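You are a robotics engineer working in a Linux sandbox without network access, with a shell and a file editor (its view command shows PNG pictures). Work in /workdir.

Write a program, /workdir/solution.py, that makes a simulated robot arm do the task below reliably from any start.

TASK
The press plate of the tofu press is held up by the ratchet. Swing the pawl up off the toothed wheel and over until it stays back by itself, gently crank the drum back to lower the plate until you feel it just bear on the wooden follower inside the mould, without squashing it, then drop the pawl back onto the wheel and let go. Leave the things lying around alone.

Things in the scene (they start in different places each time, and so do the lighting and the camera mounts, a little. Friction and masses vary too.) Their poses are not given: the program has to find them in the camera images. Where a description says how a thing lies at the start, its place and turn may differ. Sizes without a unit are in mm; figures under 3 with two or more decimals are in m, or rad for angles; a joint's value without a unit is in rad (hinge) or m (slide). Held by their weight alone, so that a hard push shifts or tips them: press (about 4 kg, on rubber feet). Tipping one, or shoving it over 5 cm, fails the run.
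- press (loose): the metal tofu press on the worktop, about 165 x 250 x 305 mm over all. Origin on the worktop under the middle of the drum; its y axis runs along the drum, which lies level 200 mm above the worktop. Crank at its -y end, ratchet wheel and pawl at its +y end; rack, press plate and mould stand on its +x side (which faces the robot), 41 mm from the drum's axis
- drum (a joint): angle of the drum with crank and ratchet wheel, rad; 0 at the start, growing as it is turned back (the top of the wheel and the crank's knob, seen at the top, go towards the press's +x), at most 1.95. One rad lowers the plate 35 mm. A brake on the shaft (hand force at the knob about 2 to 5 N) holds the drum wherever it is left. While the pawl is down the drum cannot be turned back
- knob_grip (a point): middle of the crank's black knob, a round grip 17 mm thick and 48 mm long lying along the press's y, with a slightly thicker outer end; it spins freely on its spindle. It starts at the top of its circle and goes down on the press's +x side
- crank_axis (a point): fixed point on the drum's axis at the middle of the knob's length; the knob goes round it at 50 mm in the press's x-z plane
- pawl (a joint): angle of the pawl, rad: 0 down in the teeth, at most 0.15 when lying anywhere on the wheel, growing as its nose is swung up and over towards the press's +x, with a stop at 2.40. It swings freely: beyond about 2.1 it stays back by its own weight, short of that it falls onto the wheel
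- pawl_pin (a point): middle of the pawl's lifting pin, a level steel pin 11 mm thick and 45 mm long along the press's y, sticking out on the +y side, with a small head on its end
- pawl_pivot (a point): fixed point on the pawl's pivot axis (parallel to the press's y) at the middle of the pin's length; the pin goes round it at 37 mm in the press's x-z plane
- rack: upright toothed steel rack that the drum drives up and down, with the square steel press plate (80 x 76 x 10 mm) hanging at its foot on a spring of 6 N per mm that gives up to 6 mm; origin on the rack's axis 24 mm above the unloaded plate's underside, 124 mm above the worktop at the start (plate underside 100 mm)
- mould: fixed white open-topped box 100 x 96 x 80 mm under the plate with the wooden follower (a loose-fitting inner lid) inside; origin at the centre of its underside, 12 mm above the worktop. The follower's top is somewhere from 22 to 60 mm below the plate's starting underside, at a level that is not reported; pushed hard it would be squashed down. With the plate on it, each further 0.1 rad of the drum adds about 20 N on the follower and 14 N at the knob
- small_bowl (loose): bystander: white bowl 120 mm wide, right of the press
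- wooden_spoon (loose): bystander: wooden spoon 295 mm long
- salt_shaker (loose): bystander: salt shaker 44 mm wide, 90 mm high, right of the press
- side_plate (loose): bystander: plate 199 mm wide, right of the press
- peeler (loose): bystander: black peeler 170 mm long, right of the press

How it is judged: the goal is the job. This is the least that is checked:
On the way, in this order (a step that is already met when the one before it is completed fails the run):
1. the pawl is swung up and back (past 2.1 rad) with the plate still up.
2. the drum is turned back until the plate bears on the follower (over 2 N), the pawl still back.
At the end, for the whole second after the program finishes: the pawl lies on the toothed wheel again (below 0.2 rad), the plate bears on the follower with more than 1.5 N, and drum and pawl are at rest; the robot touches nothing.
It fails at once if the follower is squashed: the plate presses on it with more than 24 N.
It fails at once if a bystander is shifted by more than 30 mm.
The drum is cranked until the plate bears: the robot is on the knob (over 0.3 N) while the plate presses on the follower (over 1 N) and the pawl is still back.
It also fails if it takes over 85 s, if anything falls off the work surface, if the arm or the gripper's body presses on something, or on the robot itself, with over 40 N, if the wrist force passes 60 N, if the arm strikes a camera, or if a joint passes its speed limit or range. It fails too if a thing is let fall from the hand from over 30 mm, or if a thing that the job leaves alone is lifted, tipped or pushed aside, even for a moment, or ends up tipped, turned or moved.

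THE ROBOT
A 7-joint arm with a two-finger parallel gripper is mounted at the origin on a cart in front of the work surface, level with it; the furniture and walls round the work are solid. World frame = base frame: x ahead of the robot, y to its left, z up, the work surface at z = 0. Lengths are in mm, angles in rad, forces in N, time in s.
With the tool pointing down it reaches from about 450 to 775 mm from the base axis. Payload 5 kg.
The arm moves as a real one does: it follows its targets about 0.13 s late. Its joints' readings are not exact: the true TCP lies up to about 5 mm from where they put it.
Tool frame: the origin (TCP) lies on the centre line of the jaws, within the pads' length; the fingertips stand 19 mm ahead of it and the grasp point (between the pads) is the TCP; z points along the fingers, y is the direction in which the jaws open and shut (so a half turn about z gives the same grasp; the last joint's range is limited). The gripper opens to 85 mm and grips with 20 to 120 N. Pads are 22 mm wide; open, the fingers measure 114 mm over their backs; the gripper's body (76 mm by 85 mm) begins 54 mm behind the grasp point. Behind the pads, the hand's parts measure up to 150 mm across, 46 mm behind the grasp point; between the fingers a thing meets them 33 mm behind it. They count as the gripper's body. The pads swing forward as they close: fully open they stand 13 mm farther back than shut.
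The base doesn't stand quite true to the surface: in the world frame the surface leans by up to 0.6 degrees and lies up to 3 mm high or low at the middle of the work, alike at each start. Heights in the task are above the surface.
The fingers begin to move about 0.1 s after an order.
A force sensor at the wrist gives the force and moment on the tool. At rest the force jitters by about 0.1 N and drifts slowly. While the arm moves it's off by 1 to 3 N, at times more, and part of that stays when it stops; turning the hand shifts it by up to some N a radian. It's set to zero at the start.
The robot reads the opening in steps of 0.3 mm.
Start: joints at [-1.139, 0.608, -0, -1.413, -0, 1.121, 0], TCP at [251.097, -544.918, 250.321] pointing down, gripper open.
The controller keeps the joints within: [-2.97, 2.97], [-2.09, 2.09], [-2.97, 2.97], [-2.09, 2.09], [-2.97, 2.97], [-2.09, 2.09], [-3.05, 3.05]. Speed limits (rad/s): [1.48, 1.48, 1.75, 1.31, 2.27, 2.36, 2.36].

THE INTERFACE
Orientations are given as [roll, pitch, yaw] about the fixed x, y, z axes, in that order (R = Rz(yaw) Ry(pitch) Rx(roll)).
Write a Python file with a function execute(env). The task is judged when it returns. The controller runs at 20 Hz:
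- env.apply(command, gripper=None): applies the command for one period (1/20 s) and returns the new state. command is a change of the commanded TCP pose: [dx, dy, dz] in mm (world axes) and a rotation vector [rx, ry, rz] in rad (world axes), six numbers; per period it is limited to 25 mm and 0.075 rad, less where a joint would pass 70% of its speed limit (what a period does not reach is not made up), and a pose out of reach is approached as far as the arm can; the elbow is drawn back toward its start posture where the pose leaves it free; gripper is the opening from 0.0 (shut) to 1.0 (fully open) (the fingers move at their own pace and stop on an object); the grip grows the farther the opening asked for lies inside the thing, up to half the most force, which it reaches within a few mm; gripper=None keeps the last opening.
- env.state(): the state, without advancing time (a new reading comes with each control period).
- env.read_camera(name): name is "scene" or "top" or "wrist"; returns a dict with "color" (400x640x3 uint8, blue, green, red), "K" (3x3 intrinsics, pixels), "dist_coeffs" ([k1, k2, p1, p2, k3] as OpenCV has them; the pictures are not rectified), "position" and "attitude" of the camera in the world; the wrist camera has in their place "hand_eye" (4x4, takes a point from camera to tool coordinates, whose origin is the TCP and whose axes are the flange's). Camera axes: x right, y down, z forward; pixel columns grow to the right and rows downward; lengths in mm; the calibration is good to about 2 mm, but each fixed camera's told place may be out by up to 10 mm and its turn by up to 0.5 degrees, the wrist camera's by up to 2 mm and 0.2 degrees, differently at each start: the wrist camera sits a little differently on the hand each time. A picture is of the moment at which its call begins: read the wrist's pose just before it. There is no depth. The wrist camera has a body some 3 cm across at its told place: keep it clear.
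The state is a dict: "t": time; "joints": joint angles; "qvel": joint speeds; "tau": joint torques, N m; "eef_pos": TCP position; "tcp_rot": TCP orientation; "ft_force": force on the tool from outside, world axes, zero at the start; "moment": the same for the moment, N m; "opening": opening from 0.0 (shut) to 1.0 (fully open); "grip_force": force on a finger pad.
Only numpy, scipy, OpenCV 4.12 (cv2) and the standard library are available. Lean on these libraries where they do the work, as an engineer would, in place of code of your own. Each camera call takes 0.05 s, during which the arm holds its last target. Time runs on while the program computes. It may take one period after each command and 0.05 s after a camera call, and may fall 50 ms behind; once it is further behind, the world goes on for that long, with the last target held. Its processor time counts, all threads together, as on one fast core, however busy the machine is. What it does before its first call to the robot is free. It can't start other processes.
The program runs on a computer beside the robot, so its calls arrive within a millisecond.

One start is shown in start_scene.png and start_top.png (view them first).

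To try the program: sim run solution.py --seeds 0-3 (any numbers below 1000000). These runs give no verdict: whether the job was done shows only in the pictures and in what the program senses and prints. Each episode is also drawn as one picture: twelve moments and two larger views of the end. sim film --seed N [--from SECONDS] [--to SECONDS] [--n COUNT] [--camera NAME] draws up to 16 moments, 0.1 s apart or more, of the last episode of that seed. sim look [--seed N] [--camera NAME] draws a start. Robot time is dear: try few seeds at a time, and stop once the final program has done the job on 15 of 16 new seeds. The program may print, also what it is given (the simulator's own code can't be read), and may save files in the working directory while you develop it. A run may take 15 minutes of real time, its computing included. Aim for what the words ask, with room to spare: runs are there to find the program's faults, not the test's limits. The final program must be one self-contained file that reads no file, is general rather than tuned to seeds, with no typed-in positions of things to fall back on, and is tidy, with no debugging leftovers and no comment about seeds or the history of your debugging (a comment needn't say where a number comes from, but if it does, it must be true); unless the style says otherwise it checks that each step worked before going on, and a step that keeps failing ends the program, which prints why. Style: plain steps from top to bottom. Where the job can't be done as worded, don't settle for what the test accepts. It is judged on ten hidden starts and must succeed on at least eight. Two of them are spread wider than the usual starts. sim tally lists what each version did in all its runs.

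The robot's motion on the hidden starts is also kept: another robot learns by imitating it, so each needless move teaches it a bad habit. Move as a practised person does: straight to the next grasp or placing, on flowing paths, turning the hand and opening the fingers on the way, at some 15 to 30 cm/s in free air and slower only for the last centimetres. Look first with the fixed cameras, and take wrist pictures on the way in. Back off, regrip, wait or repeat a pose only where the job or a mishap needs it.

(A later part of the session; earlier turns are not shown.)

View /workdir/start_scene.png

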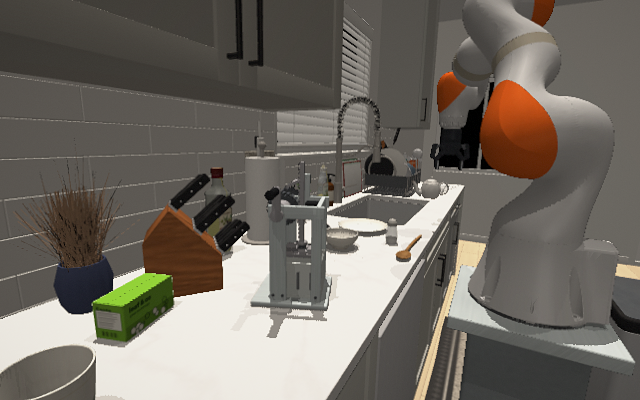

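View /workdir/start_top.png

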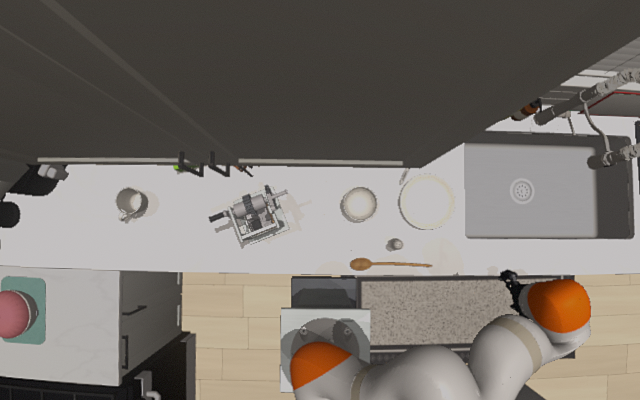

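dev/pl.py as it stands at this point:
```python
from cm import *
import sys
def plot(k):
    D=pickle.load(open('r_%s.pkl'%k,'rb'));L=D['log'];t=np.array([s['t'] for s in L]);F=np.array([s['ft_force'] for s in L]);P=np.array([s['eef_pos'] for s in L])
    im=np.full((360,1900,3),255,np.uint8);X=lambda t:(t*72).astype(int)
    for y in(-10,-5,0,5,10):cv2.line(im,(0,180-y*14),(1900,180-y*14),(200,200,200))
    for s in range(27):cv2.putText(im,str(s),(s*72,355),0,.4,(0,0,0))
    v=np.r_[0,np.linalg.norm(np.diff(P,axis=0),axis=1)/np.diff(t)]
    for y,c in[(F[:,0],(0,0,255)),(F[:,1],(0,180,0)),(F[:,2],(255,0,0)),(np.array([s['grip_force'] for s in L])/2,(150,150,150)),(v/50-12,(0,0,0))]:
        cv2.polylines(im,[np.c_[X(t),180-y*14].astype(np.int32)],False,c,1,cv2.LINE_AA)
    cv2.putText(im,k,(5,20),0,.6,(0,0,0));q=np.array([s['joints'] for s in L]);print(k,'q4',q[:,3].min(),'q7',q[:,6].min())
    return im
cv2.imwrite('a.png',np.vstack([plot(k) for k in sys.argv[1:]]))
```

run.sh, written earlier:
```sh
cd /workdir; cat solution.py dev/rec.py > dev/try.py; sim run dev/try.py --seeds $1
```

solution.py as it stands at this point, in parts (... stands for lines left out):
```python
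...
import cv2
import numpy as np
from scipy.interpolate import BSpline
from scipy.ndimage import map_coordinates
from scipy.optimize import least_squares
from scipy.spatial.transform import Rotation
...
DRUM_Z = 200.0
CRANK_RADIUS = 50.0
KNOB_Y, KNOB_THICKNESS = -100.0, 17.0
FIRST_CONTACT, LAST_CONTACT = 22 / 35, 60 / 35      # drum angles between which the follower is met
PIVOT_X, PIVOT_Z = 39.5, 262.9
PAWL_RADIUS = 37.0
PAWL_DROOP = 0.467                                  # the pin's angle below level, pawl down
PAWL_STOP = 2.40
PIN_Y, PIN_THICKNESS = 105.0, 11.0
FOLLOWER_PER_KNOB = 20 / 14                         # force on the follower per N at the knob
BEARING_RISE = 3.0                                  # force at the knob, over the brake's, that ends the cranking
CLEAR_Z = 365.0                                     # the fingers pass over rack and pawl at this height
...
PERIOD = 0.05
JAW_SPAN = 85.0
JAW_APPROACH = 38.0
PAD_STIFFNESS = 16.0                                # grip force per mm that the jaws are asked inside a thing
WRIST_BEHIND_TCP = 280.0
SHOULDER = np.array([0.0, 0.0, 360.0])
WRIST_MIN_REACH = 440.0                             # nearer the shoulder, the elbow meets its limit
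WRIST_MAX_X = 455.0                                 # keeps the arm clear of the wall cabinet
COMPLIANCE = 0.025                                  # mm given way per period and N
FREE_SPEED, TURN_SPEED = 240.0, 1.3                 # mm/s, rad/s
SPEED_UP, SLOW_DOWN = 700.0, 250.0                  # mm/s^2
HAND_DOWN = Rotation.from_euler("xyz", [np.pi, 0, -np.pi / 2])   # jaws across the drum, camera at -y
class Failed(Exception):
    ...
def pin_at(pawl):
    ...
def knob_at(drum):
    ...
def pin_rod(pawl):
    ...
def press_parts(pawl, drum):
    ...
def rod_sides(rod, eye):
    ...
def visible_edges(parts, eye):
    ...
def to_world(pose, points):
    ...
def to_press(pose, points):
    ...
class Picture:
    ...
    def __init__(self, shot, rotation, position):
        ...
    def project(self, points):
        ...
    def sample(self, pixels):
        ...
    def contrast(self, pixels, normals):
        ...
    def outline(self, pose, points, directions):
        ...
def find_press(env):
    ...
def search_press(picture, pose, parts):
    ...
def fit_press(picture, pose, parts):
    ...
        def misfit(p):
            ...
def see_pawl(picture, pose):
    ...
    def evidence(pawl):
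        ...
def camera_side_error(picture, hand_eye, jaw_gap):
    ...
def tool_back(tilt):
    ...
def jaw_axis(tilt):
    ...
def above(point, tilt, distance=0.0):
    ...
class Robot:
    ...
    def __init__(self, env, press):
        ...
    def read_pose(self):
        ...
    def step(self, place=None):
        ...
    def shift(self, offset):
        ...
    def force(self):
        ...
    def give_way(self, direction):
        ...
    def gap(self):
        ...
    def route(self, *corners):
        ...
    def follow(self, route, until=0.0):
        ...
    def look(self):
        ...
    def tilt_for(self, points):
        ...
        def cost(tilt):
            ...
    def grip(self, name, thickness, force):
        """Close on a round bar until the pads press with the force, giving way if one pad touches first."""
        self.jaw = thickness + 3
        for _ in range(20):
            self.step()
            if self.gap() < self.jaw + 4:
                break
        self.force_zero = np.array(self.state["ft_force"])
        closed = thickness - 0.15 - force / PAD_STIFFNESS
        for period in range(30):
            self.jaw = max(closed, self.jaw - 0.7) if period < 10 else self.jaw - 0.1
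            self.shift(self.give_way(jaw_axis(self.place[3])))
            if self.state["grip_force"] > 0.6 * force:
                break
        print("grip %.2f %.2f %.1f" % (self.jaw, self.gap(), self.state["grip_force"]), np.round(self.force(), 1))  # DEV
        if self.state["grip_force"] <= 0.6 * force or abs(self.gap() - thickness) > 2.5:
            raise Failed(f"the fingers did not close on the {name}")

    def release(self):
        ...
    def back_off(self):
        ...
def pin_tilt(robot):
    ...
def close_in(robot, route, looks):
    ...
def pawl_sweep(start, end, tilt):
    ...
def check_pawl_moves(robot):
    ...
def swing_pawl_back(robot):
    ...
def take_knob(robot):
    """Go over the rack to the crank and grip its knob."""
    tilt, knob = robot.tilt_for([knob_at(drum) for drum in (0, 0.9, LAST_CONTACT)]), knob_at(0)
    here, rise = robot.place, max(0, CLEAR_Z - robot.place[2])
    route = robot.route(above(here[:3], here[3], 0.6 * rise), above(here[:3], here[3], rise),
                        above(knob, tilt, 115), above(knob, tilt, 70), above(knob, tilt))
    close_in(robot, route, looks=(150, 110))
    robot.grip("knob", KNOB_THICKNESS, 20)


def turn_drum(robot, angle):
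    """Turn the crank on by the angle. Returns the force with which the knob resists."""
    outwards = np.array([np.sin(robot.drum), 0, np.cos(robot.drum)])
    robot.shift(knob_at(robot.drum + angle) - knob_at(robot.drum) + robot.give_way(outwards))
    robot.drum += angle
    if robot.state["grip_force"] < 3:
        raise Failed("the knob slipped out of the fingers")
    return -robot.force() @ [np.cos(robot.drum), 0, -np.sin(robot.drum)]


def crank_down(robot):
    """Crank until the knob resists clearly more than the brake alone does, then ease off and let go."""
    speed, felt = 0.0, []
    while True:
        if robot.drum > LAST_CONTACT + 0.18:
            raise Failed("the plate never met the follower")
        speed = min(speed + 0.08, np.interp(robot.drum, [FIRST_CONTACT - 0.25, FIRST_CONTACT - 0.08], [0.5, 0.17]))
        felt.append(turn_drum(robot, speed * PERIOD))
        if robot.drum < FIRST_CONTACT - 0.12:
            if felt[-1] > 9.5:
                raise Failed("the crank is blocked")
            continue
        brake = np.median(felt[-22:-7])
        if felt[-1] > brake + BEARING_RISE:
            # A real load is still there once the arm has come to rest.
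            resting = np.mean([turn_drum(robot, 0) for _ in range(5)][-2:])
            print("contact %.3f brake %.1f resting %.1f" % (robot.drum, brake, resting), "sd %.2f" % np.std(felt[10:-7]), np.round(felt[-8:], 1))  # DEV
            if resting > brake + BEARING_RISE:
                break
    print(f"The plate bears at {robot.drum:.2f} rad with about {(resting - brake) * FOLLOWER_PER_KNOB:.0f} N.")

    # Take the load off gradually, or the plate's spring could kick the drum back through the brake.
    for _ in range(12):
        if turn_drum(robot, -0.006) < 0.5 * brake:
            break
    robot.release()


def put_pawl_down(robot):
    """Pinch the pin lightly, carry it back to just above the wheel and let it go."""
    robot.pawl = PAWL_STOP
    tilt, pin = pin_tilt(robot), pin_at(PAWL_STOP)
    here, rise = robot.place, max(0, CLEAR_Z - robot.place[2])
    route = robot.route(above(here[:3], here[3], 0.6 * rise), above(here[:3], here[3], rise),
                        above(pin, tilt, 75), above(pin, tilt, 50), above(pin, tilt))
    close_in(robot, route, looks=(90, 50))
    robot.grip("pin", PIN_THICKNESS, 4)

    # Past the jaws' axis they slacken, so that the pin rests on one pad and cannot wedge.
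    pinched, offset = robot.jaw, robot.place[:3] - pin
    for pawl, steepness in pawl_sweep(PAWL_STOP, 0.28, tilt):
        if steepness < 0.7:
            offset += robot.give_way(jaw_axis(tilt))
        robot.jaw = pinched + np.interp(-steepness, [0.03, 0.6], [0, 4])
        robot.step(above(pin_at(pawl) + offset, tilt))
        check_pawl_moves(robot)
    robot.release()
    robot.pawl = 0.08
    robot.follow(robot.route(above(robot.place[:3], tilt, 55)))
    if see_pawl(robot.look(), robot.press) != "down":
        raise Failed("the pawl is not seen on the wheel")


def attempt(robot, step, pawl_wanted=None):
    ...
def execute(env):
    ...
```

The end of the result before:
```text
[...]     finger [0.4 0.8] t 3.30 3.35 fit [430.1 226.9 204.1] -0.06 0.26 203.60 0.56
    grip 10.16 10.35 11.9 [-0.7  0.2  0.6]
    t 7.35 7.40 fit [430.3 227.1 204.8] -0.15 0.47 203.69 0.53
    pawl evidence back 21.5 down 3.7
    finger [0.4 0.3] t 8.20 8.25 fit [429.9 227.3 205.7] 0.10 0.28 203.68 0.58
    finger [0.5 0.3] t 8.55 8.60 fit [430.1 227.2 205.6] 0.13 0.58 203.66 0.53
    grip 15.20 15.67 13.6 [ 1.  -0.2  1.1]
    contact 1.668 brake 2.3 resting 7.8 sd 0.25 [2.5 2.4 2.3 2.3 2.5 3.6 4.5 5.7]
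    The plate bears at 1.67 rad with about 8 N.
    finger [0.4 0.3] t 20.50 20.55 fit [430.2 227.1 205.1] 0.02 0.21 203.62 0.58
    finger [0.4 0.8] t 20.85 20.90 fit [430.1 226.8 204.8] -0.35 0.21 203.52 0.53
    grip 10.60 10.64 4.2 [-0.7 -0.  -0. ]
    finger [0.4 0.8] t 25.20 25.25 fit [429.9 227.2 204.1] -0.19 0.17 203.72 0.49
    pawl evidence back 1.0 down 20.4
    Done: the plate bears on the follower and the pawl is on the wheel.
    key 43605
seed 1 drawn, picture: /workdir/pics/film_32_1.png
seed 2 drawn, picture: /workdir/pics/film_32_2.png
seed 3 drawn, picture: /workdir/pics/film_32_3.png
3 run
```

```bash
cd /workdir/dev; python3 pl.py 43162 42123 43605
```

View /workdir/dev/a.png

View /workdir/pics/film_32_3.png

```text
43162 q4 -1.9262637040876363 q7 -1.408315660872196
42123 q4 -1.9777305463049426 q7 -1.9968244985764363
43605 q4 -1.9249967323486146 q7 -1.7915494985152145
```

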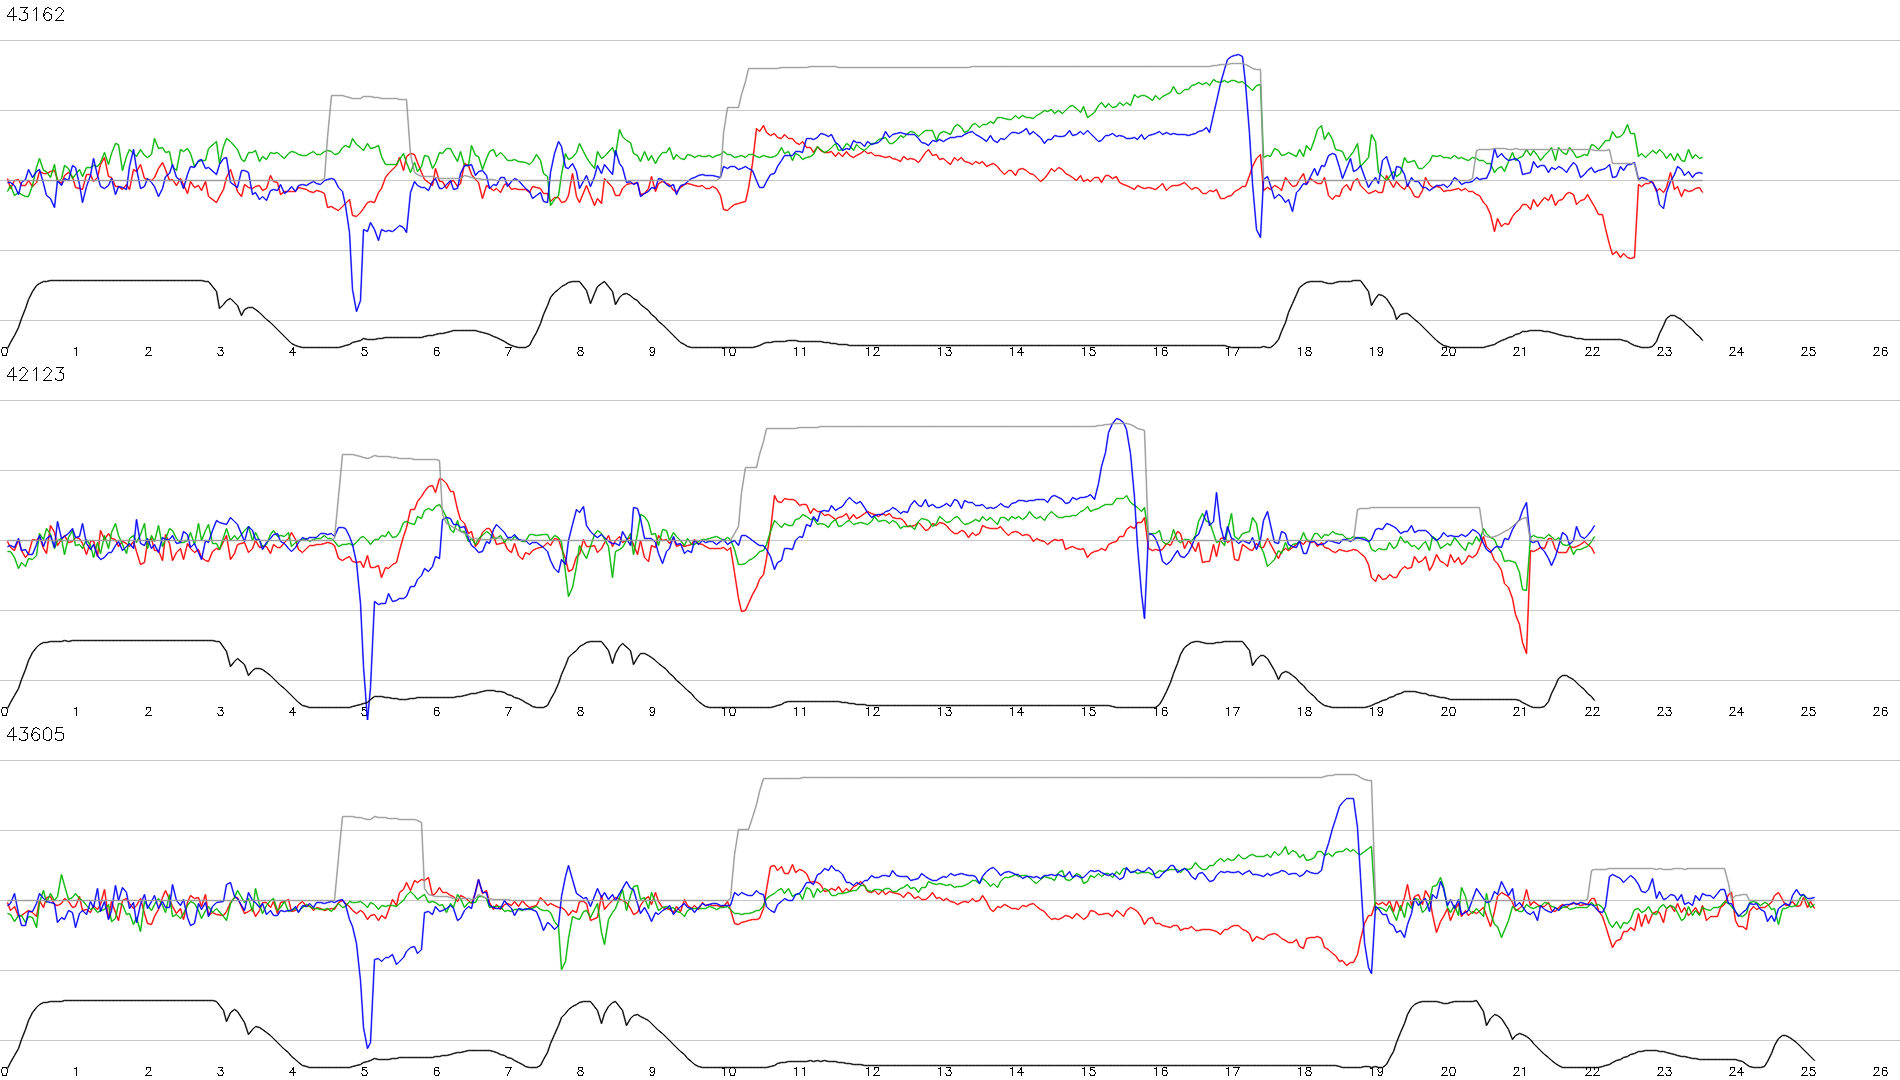

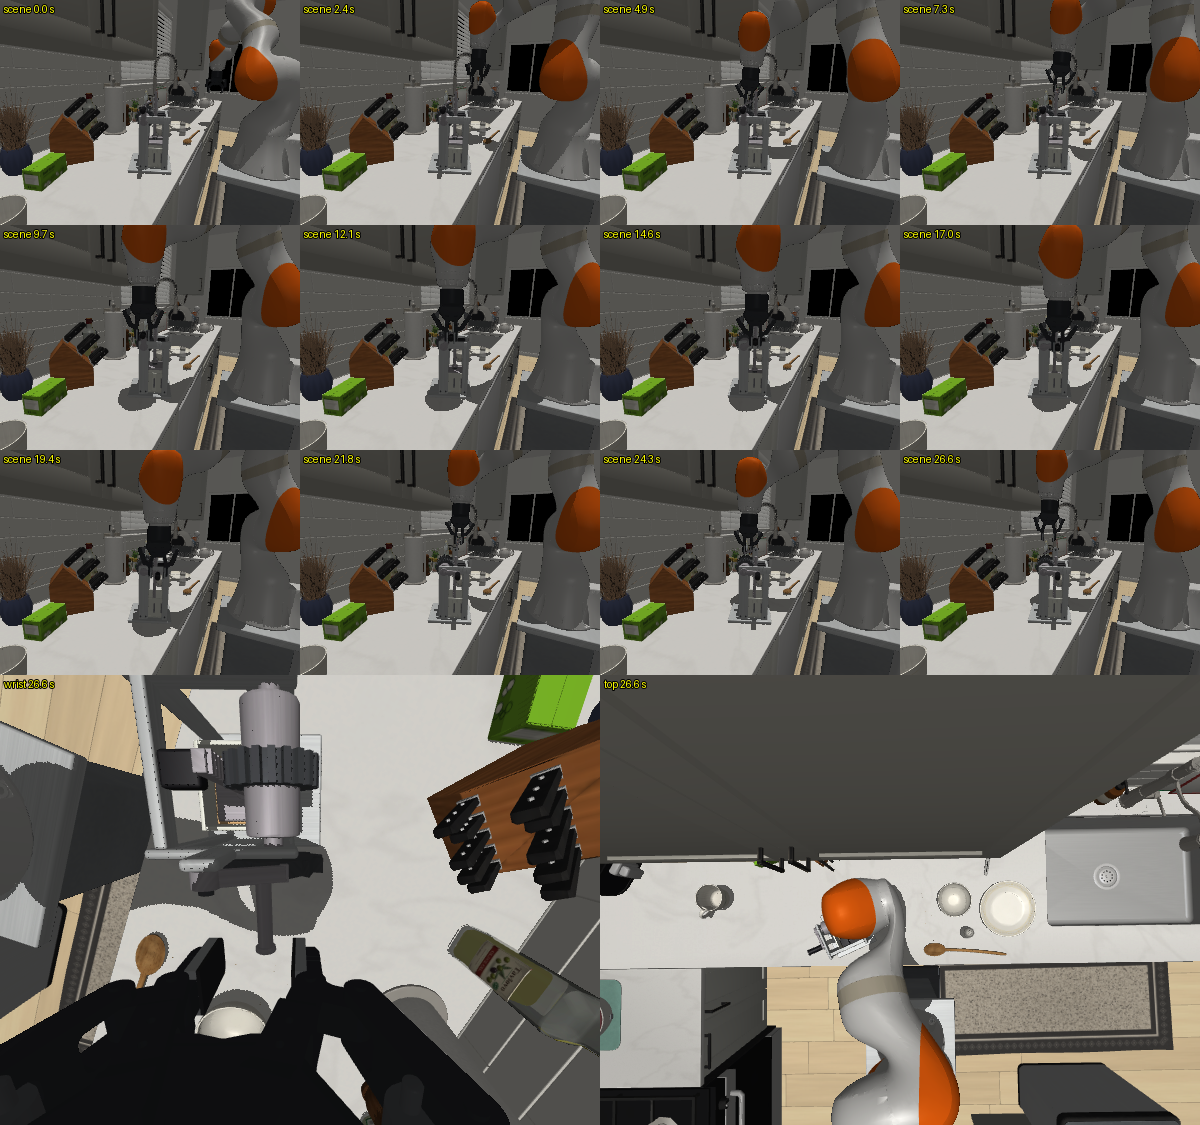

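```bash
cd /workdir; python3 - <<'E'
s=open('solution.py').read()
def R(a,b):
    global s
    assert a in s,a
    s=s.replace(a,b)
R('''    # Take the load off gradually, or the plate's spring could kick the drum back through the brake.
    for _ in range(12):
        if turn_drum(robot, -0.006) < 0.5 * brake:
            break
''','''    # Let go gradually, or the plate's spring could kick the drum back through the brake.
    for widening in [0.13] * 11 + [0.4] * 4:
        robot.jaw += widening
        robot.step()
''')
R("then ease off and let go","then let go")
R('''    robot.shift(knob_at(robot.drum + angle) - knob_at(robot.drum) + robot.give_way(outwards))
''','''    yielded = robot.give_way(outwards) + robot.give_way(np.array([0, 1, 0]))
    robot.shift(knob_at(robot.drum + angle) - knob_at(robot.drum) + yielded)
''')
R("if felt[-1] > brake + BEARING_RISE:","if felt[-1] > brake + 0.75 * BEARING_RISE:")
R('''        robot.jaw = pinched + np.interp(-steepness, [0.03, 0.6], [0, 4])
        robot.step(above(pin_at(pawl) + offset, tilt))
''','''        robot.jaw = pinched + np.interp(-steepness, [0.03, 0.5], [0, 5])
        robot.step(above(pin_at(pawl) + offset, tilt, np.interp(-steepness, [0.05, 0.7], [0, 8])))
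''')
R("    # Past the jaws' axis they slacken, so that the pin rests on one pad and cannot wedge.","    # Past the jaws' axis they slacken and the hand hangs back: the pin rolls down one pad, unwedged.")
R("above(pin, tilt, 50), above(pin, tilt))","above(pin, tilt, 50), above(pin, tilt, -3))")
R("0.6 * force","0.5 * force")
R('KNOB_THICKNESS, 20)','KNOB_THICKNESS, 24)')
open('solution.py','w').write(s)
E
cat > dev/probe.py <<'E'

_pp=put_pawl_down
def put_pawl_down(robot):
    _pp(robot)
    tilt, knob = robot.tilt_for([knob_at(d) for d in (0, 0.9, LAST_CONTACT)]), knob_at(robot.drum)
    h=robot.place
    robot.follow(robot.route(above(h[:3],h[3],70),above(knob,tilt,365-knob[2]),above(knob,tilt,365-knob[2]),above(knob,tilt,70),above(knob,tilt)))
    for _ in range(10): robot.step()
    robot.grip("knob",17,24)
    for _ in range(5): turn_drum(robot,0)
    print('PROBE',np.round([turn_drum(robot,-0.003) for _ in range(40)],1))
    robot.release()
E
cat solution.py dev/probe.py dev/rec.py > dev/try.py; sim run dev/try.py --seeds 1-3 | grep -v 'fit \['; cd dev; python3 pl.py 43162 42123 43605
```

View /workdir/dev/a.png

```text
seed 1: ran (31.3 s)
  peaks (forces smoothed over 0.04 s; joint_speed as a share of its limit): {'wrist_N': 9.28, 'joint_speed': 0.38}
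  printed:
    second 0.46 1.44 The press stands near x 467, y 198, turned by 0 degrees.
    grip 10.16 10.64 6.1 [ 1.4 -0.4  0.4]
    pawl evidence back 20.3 down 0.6
    grip 15.35 15.67 14.9 [ 2.1 -0.1  0.9]
    contact 1.430 brake 2.9 resting 7.6 sd 0.30 [3.1 3.  3.  3.1 3.  3.  4.4 5.6]
    The plate bears at 1.43 rad with about 7 N.
    grip 10.60 10.64 4.4 [0.4 0.4 0.6]
    pawl evidence back 6.4 down 24.3
    grip 15.35 15.67 15.1 [ 2.2 -0.5  0.6]
    PROBE [-0.3 -1.4 -2.9 -4.8 -5.2 -5.2 -5.6 -5.8 -6.3 -6.8 -7.2 -7.5 -7.7 -8.2
     -8.4 -9.2 -9.4 -9.2 -9.4 -9.6 -9.4 -9.3 -9.6 -9.5 -9.6 -9.3 -9.6 -9.6
     -9.6 -9.4 -9.5 -9.5 -9.6 -9.6 -9.4 -9.3 -9.1 -9.1 -9.4 -9.4]
    Done: the plate bears on the follower and the pawl is on the wheel.
    key 43162
seed 2: ran (29.75 s)
  peaks (forces smoothed over 0.04 s; joint_speed as a share of its limit): {'wrist_N': 11.02, 'joint_speed': 0.44}
  printed:
    second 0.41 1.13 The press stands near x 509, y 210, turned by 22 degrees.
    grip 10.16 10.64 6.2 [1.1 0.1 0.7]
    pawl evidence back 23.5 down 0.7
    grip 15.35 15.67 15.0 [4.8 0.  0.6]
    contact 1.124 brake 3.0 resting 7.1 sd 0.28 [2.9 2.5 2.6 2.9 2.8 2.9 4.5 5.3]
    The plate bears at 1.12 rad with about 6 N.
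    grip 10.60 10.64 4.6 [ 0.  -0.3  0.3]
    pawl evidence back 3.3 down 24.5
    grip 15.35 15.67 14.9 [ 3.1 -0.1  1.2]
    PROBE [-1.4 -2.3 -3.7 -4.7 -5.2 -5.6 -6.  -6.5 -6.8 -7.  -7.5 -7.6 -7.9 -8.
     -8.5 -9.4 -9.7 -9.5 -9.4 -9.6 -9.7 -9.4 -9.4 -9.7 -9.4 -9.5 -9.5 -9.4
     -9.4 -9.3 -9.2 -9.2 -9.2 -9.3 -9.3 -9.2 -9.3 -9.6 -9.1 -9.2]
    Done: the plate bears on the follower and the pawl is on the wheel.
    key 42123
seed 3: ran (32.8 s)
  peaks (forces smoothed over 0.04 s; joint_speed as a share of its limit): {'wrist_N': 10.07, 'joint_speed': 0.4}
  printed:
    second 0.46 0.99 The press stands near x 434, y 216, turned by 25 degrees.
    grip 10.16 10.64 6.0 [-0.7 -0.1  0.5]
    pawl evidence back 21.7 down 3.7
    grip 15.35 15.67 14.6 [ 1.2 -0.1  0.9]
    contact 1.659 brake 2.0 resting 7.0 sd 0.27 [2.2 2.1 1.9 1.9 2.1 1.9 3.4 4.7]
    The plate bears at 1.66 rad with about 7 N.
    grip 10.60 10.64 4.3 [-0.4 -0.1 -0. ]
    pawl evidence back 0.6 down 20.6
    grip 15.35 15.67 14.7 [ 1.7 -0.2  1.4]
    PROBE [  0.9  -0.   -2.   -4.   -5.2  -5.6  -6.1  -6.5  -6.9  -7.2  -7.3  -7.7
      -8.1  -8.5  -8.7  -9.   -9.8  -9.7  -9.8  -9.9  -9.9 -10.  -10.   -9.9
     -10.2 -10.5 -10.4 -10.1 -10.2 -10.1 -10.1 -10.1 -10.1 -10.   -9.9 -10.
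      -9.7 -10.2 -10.   -9.9]
    Done: the plate bears on the follower and the pawl is on the wheel.
    key 43605
seed 1 drawn, picture: /workdir/pics/film_35_1.png
seed 2 drawn, picture: /workdir/pics/film_35_2.png
seed 3 drawn, picture: /workdir/pics/film_35_3.png
3 run
43162 q4 -1.9307424237846373 q7 -1.410157860940152
42123 q4 -1.9777305463049426 q7 -2.0010953396240643
43605 q4 -1.9242244391098402 q7 -1.7915494985152145
```

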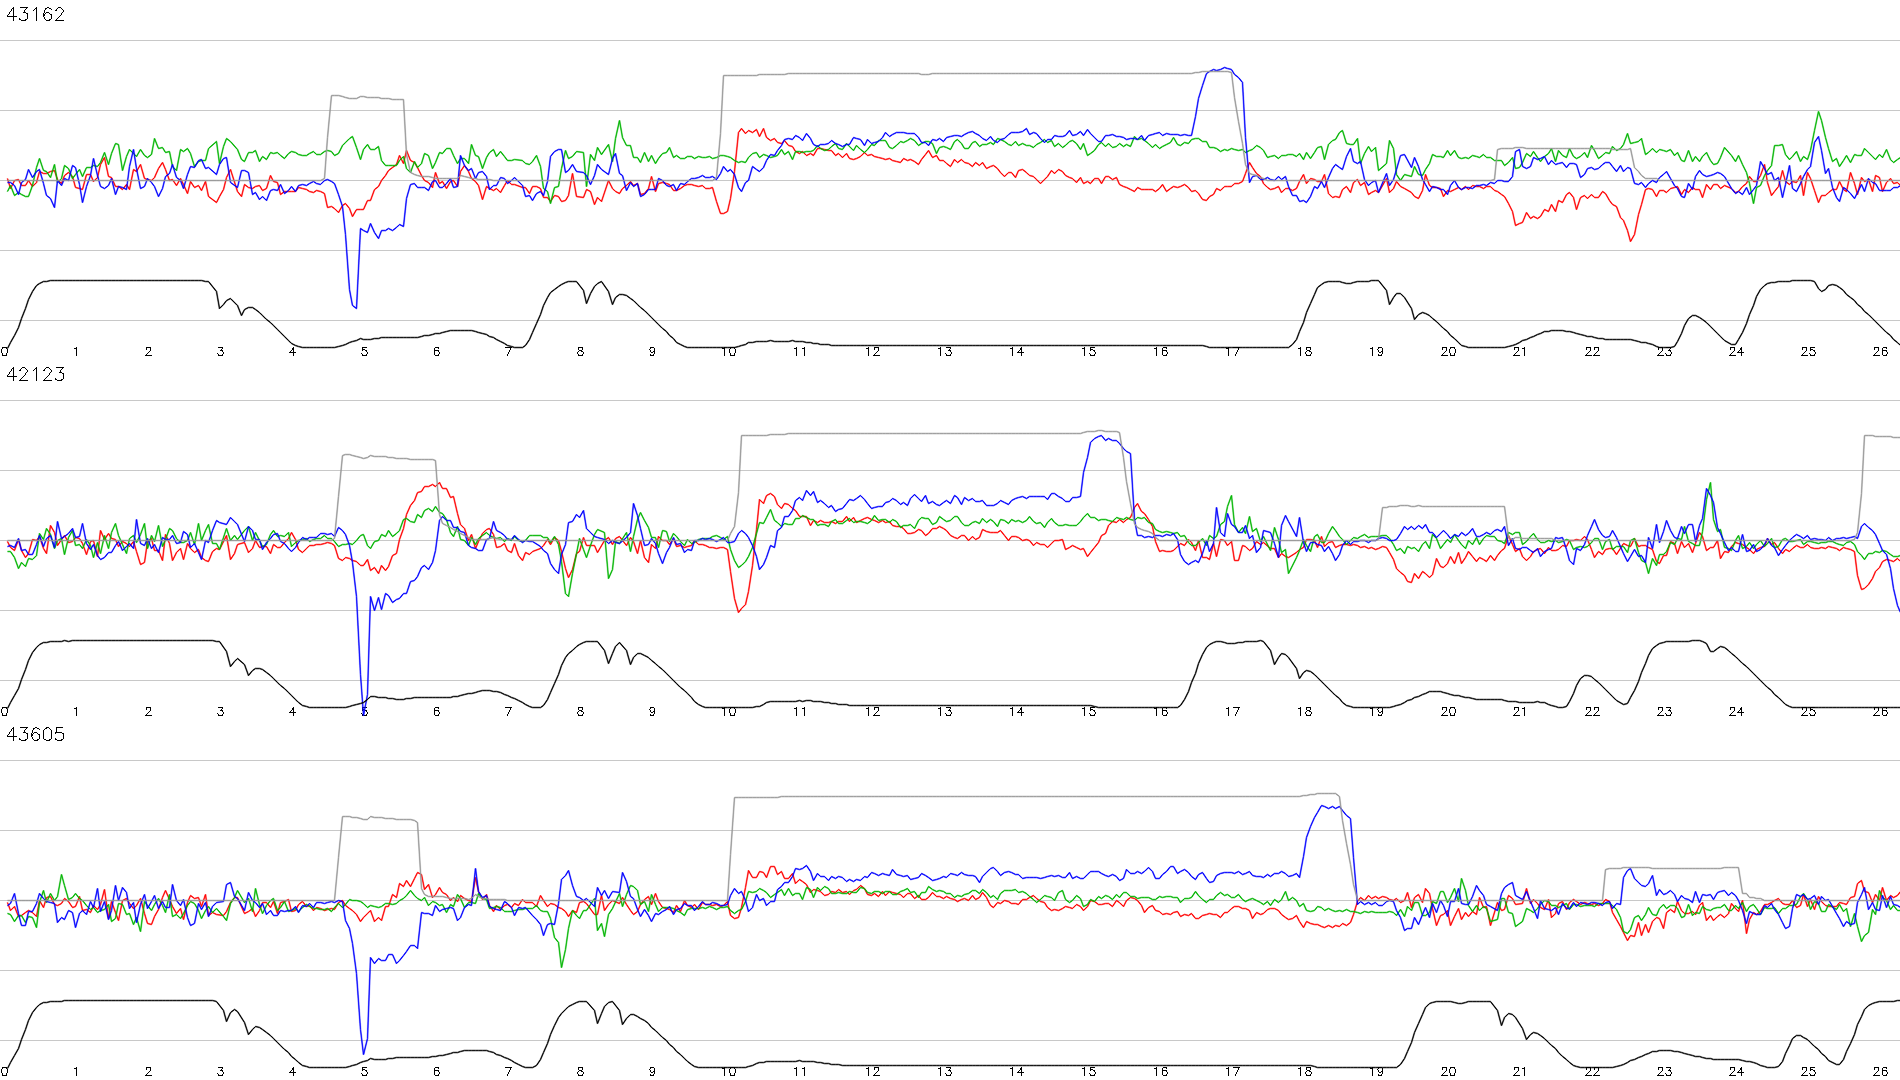

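```bash
cd /workdir; python3 - <<'E'
s=open('solution.py').read()
a=s.index("\n    # Let go gradually");b=s.index("    robot.release()",a)
s=s[:a]+s[b:]
open('solution.py','w').write(s)
E
bash dev/run.sh 10,11,15,16,17,19,20,21 | grep -v drawn
```

```text
seed 10: ran (22.75 s)
  peaks (forces smoothed over 0.04 s; joint_speed as a share of its limit): {'wrist_N': 9.83, 'joint_speed': 0.38}
  printed:
    second 0.37 0.56 The press stands near x 515, y 12, turned by -13 degrees.
    finger [-0.4 -0.8] t 2.30 2.35 fit [516.2   8.5 201.4] -0.11 0.17 168.69 0.58
    finger [-0.4 -0.8] t 2.60 2.65 fit [516.4   8.2 201.5] -0.26 0.24 168.61 0.58
    grip 10.16 10.64 6.1 [-1.8  0.1 -0.3]
    t 6.60 6.65 fit [516.8   8.5 201.7] -0.36 0.40 168.76 0.58
    pawl evidence back 21.6 down 3.3
    finger [-0.4 -1.3] t 7.45 7.50 fit [516.6   8.6 202.4] -0.14 0.22 168.79 0.6
    finger [ 3.3 -1.4] t 7.80 7.85 fit [516.6   8.4 202. ] -0.17 0.18 168.60 0.66
    grip 15.35 15.67 15.0 [-1.6  0.2  0.6]
    contact 1.209 brake 2.5 resting 7.2 sd 0.23 [2.1 2.2 2.3 2.2 2.2 3.3 4.3 5.4]
    The plate bears at 1.21 rad with about 7 N.
    finger [-0.4 -0.8] t 16.50 16.55 fit [516.5   8.7 203.1] -0.00 0.09 168.63 0.58
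    finger [-0.4 -0.8] t 16.85 16.90 fit [516.4   8.4 202.2] -0.46 0.06 168.60 0.63
    grip 10.60 10.64 4.4 [-0.9 -0.2 -0.2]
    finger [-0.4 -0.8] t 21.30 21.35 fit [516.5   8.7 202. ] -0.37 0.29 168.78 0.55
    pawl evidence back 7.4 down 24.1
    Done: the plate bears on the follower and the pawl is on the wheel.
    key 42307
seed 11: ran (26.1 s)
  peaks (forces smoothed over 0.04 s; joint_speed as a share of its limit): {'wrist_N': 9.73, 'joint_speed': 0.43}
  printed:
    second 0.43 1.44 The press stands near x 431, y 237, turned by 35 degrees.
    finger [1.4 1.4] t 3.15 3.20 fit [442.6 241.5 200.2] 0.35 0.28 215.39 0.51
    finger [1.4 1.4] t 3.45 3.50 fit [442.6 240.2 200.7] 0.13 0.66 215.43 0.58
    grip 10.16 10.64 6.5 [ 6.2 -0.1  3.9]
    t 7.45 7.50 fit [441.5 239.5 203.2] -0.02 0.91 215.66 0.64
    pawl evidence back 23.3 down 0.5
    finger [1.4 0.8] t 8.35 8.40 fit [440.6 241.3 202.5] 1.07 0.30 215.46 0.57
    finger [1.6 0.9] t 8.65 8.70 fit [440.8 240.2 200.5] 0.57 0.39 215.35 0.54
    grip 15.35 15.67 15.6 [ 5.5 -0.1  1.2]
    contact 1.617 brake 2.7 resting 7.6 sd 0.38 [2.7 3.1 3.2 3.  3.4 3.2 4.5 5.6]
    The plate bears at 1.62 rad with about 7 N.
    finger [1.4 0.9] t 19.85 19.90 fit [442.6 237.9 203.3] 0.92 0.40 215.42 0.55
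    finger [1.4 1.4] t 20.20 20.25 fit [442.9 238.4 201.3] -0.01 0.63 215.42 0.63
    grip 10.60 10.64 4.5 [-0.5  0.   0.7]
    finger [1.4 1.4] t 24.65 24.70 fit [441.4 239.5 203.3] -0.27 0.41 215.56 0.52
    pawl evidence back 0.7 down 23.3
    Done: the plate bears on the follower and the pawl is on the wheel.
    key 40904
seed 15: ran (23.3 s)
  peaks (forces smoothed over 0.04 s; joint_speed as a share of its limit): {'wrist_N': 9.87, 'joint_speed': 0.4}
  printed:
    second 0.47 0.53 The press stands near x 410, y 300, turned by 10 degrees.
    finger [-1.5 -1.9] t 3.25 3.30 fit [408.8 296.2 202.5] 0.54 0.36 189.42 0.37
    finger [-1.5 -1.4] t 3.55 3.60 fit [408.5 297.  202.1] 0.10 0.35 189.11 0.52
    grip 10.16 10.64 6.3 [ 5.6 -0.7  3.2]
    t 7.50 7.55 fit [408.4 296.1 205.1] -0.15 0.34 189.08 0.62
    pawl evidence back 22.4 down 0.4
    finger [-1.5 -1.9] t 8.35 8.40 fit [408.5 298.3 205.9] 0.19 0.27 189.13 0.46
    finger [-1.6 -1.9] t 8.70 8.75 fit [408.2 297.2 204.9] 0.03 0.29 188.97 0.44
    grip 15.35 15.67 14.8 [ 7.5 -0.4  0.7]
    contact 1.158 brake 2.6 resting 7.1 sd 0.32 [2.6 2.8 2.5 2.3 2.3 2.6 4.  5.4]
    The plate bears at 1.16 rad with about 6 N.
    finger [-1.5 -1.9] t 17.10 17.15 fit [408.2 294.8 206. ] 0.17 0.05 188.95 0.46
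    finger [-1.4 -1.4] t 17.45 17.50 fit [408.3 293.8 203.7] -0.02 0.13 189.11 0.57
    grip 10.60 10.64 4.4 [0.4 0.1 0.7]
    finger [-1.5 -1.8] t 21.85 21.90 fit [408.4 296.2 205.6] -0.32 0.49 189.15 0.52
    pawl evidence back 2.0 down 24.6
    Done: the plate bears on the follower and the pawl is on the wheel.
    key 41600
seed 16: ran (22.75 s)
  peaks (forces smoothed over 0.04 s; joint_speed as a share of its limit): {'wrist_N': 10.04, 'joint_speed': 0.43}
  printed:
    second 0.43 1.24 The press stands near x 524, y 117, turned by 15 degrees.
    finger [0.1 0.2] t 2.75 2.80 fit [531.9 127.  204.1] 0.09 0.50 197.19 0.62
    finger [0.1 0.2] t 3.05 3.10 fit [531.9 126.9 204.7] -0.19 0.62 197.17 0.56
    grip 10.16 10.64 6.1 [ 1.4 -0.   0.9]
    t 7.15 7.20 fit [531.9 127.3 205.1] -0.14 0.59 197.15 0.58
    pawl evidence back 23.0 down 0.3
    finger [ 0.1 -0.3] t 8.05 8.10 fit [531.4 126.8 205.3] 0.05 0.32 197.05 0.68
    finger [ 3.7 -0.2] t 8.35 8.40 fit [531.5 126.7 204.8] -0.09 0.36 197.03 0.69
    grip 15.35 15.67 14.7 [ 1.6 -0.1  0.8]
    contact 1.098 brake 3.5 resting 8.4 sd 0.29 [3.4 3.2 3.1 3.  3.1 4.1 5.2 6.2]
    The plate bears at 1.10 rad with about 7 N.
    finger [0.1 0.3] t 16.40 16.45 fit [531.8 127.3 205.9] 0.00 0.55 196.95 0.64
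    finger [0.5 0.2] t 16.75 16.80 fit [531.8 127.  205.3] -0.13 0.56 197.09 0.65
    grip 10.60 10.64 4.3 [ 0.7  0.1 -0.1]
    finger [0.1 0.2] t 21.30 21.35 fit [531.8 127.5 205.9] -0.11 0.52 197.19 0.58
    pawl evidence back 3.0 down 24.1
    Done: the plate bears on the follower and the pawl is on the wheel.
    key 40467
seed 17: ran (25.1 s)
  peaks (forces smoothed over 0.04 s; joint_speed as a share of its limit): {'wrist_N': 9.75, 'joint_speed': 0.41}
  printed:
    second 0.4 0.66 The press stands near x 479, y 33, turned by 13 degrees.
    finger [-0.1  0.2] t 2.60 2.65 fit [489.   30.5 203. ] -0.18 0.24 192.55 0.66
    finger [-0.1  0.2] t 2.90 2.95 fit [488.8  30.4 203.8] -0.25 0.50 192.53 0.63
    grip 10.16 10.64 6.1 [1.4 0.2 1. ]
    t 6.90 6.95 fit [488.9  30.6 204.1] -0.34 0.52 192.57 0.62
    pawl evidence back 22.3 down 7.5
    finger [-0.1 -0.3] t 7.80 7.85 fit [488.5  30.7 204.1] -0.07 0.42 192.47 0.64
    finger [ 0.1 -0.2] t 8.10 8.15 fit [488.4  30.1 203.7] 0.35 0.28 192.74 0.7
    grip 15.35 15.67 14.8 [ 3.  -0.1  0.9]
    contact 1.540 brake 3.1 resting 8.3 sd 0.28 [3.3 3.4 3.3 3.  2.9 4.2 5.1 5.8]
    The plate bears at 1.54 rad with about 7 N.
    finger [0.  0.2] t 18.85 18.90 fit [488.5  30.6 205.3] 0.10 0.33 192.57 0.65
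    finger [-0.1  0.2] t 19.20 19.25 fit [488.7  30.3 204.4] -0.14 0.32 192.61 0.63
    grip 10.60 10.64 4.3 [0.2 0.1 0.4]
    finger [-0.1  0.2] t 23.65 23.70 fit [488.5  30.7 203.8] -0.45 0.75 192.38 0.54
    pawl evidence back 5.4 down 22.9
    Done: the plate bears on the follower and the pawl is on the wheel.
    key 42869
seed 19: ran (25.4 s)
  peaks (forces smoothed over 0.04 s; joint_speed as a share of its limit): {'wrist_N': 9.92, 'joint_speed': 0.5}
  printed:
    second 0.49 0.43 The press stands near x 458, y 363, turned by 13 degrees.
    finger [-0.2 -0.8] t 3.55 3.60 fit [453.5 359.5 202.1] -0.39 0.68 194.55 0.41
    finger [-0.3 -0.8] t 3.85 3.90 fit [454.1 358.  202.9] -0.22 0.20 193.60 0.54
    grip 10.16 10.64 6.4 [ 4.6 -0.1  3.2]
    t 7.80 7.85 fit [453.8 357.2 205.2] -0.48 0.51 193.63 0.58
    pawl evidence back 23.5 down 1.8
    finger [-0.3 -0.8] t 8.65 8.70 fit [453.2 359.7 206.1] 0.23 0.08 193.61 0.47
    finger [-0.1 -0.8] t 9.00 9.05 fit [453.  358.5 204.4] 0.24 0.31 193.60 0.46
    grip 15.35 15.67 15.1 [6.3 0.1 0.8]
    contact 1.447 brake 3.9 resting 8.5 sd 0.28 [3.9 4.1 4.1 3.8 3.8 4.5 5.2 6.5]
    The plate bears at 1.45 rad with about 7 N.
    finger [-0.3 -0.8] t 19.15 19.20 fit [453.6 355.5 204.5] -0.22 0.33 193.65 0.5
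    finger [-0.2 -0.8] t 19.55 19.60 fit [454.1 355.7 203.1] -0.47 0.48 193.61 0.57
    grip 10.60 10.64 4.5 [-0.9  0.1 -0.1]
    finger [-0.3 -0.8] t 23.95 24.00 fit [453.4 357.2 204.9] -0.56 0.70 193.47 0.54
    pawl evidence back 1.8 down 23.5
    Done: the plate bears on the follower and the pawl is on the wheel.
    key 41719
seed 20: ran (24.3 s)
  peaks (forces smoothed over 0.04 s; joint_speed as a share of its limit): {'wrist_N': 10.16, 'joint_speed': 0.43}
  printed:
    second 0.32 0.87 The press stands near x 485, y 195, turned by 27 degrees.
    finger [0.8 0.3] t 3.00 3.05 fit [486.6 204.3 206. ] 0.03 0.35 209.07 0.4
    finger [0.5 0.3] t 3.30 3.35 fit [487.3 205.  206. ] -0.24 0.29 208.83 0.51
    grip 10.16 10.64 6.0 [ 1.1 -0.   0.4]
    t 7.35 7.40 fit [487.4 205.5 205.5] -0.15 0.56 209.14 0.48
    pawl evidence back 21.4 down 0.4
    finger [ 0.5 -4. ] t 8.25 8.30 fit [487.4 205.  204.6] 0.09 0.35 208.86 0.57
    finger [0.7 0.3] t 8.55 8.60 fit [487.5 204.5 204.3] 0.05 0.27 208.97 0.58
    grip 15.35 15.67 14.8 [ 0.7 -0.1  0.9]
    contact 1.328 brake 3.0 resting 8.2 sd 0.28 [3.1 3.2 3.1 3.  3.  4.1 5.  6. ]
    The plate bears at 1.33 rad with about 7 N.
    finger [0.5 0.3] t 18.00 18.05 fit [486.9 204.9 206. ] -0.01 -0.11 208.77 0.53
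    finger [0.5 0.3] t 18.35 18.40 fit [487.2 205.1 204.9] -0.42 0.31 209.06 0.6
    grip 10.60 10.64 4.4 [ 0.1 -0.2  0.9]
    finger [0.5 0.3] t 22.85 22.90 fit [487.2 205.5 205.8] -0.27 0.84 208.86 0.45
    pawl evidence back 0.3 down 21.5
    Done: the plate bears on the follower and the pawl is on the wheel.
    key 44029
seed 21: ran (22.75 s)
  peaks (forces smoothed over 0.04 s; joint_speed as a share of its limit): {'wrist_N': 9.61, 'joint_speed': 0.4}
  printed:
    second 0.54 0.34 The press stands near x 473, y 249, turned by 5 degrees.
    finger [0.5 0.3] t 3.10 3.15 fit [464.7 242.5 204.2] -0.15 0.38 185.78 0.66
    finger [0.5 0.3] t 3.40 3.45 fit [464.3 242.5 204.2] -0.34 0.47 185.95 0.6
    grip 10.16 10.64 6.2 [ 3.2 -0.4  1.5]
    t 7.35 7.40 fit [464.6 242.8 204.9] -0.25 0.58 185.89 0.64
    pawl evidence back 23.3 down 0.4
    finger [0.5 0.3] t 8.20 8.25 fit [464.4 242.6 204.7] -0.07 0.29 185.91 0.66
    finger [0.7 0.3] t 8.55 8.60 fit [464.1 242.1 204.1] 0.11 0.18 185.86 0.73
    grip 15.35 15.67 15.0 [4.6 0.1 0.8]
    contact 1.090 brake 3.2 resting 7.1 sd 0.25 [3.2 3.2 3.2 3.  2.9 2.8 4.5 5.8]
    The plate bears at 1.09 rad with about 6 N.
    finger [0.5 0.3] t 16.55 16.60 fit [464.5 242.8 205.7] -0.09 0.26 185.81 0.63
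    finger [0.7 0.3] t 16.90 16.95 fit [464.5 242.5 205.1] -0.19 0.38 185.86 0.64
    grip 10.60 10.64 4.4 [0.6 0.5 0.5]
    finger [0.5 0.3] t 21.30 21.35 fit [464.2 242.8 204.2] -0.34 0.50 186.04 0.55
    pawl evidence back 6.7 down 24.9
    Done: the plate bears on the follower and the pawl is on the wheel.
    key 43257
8 run
```

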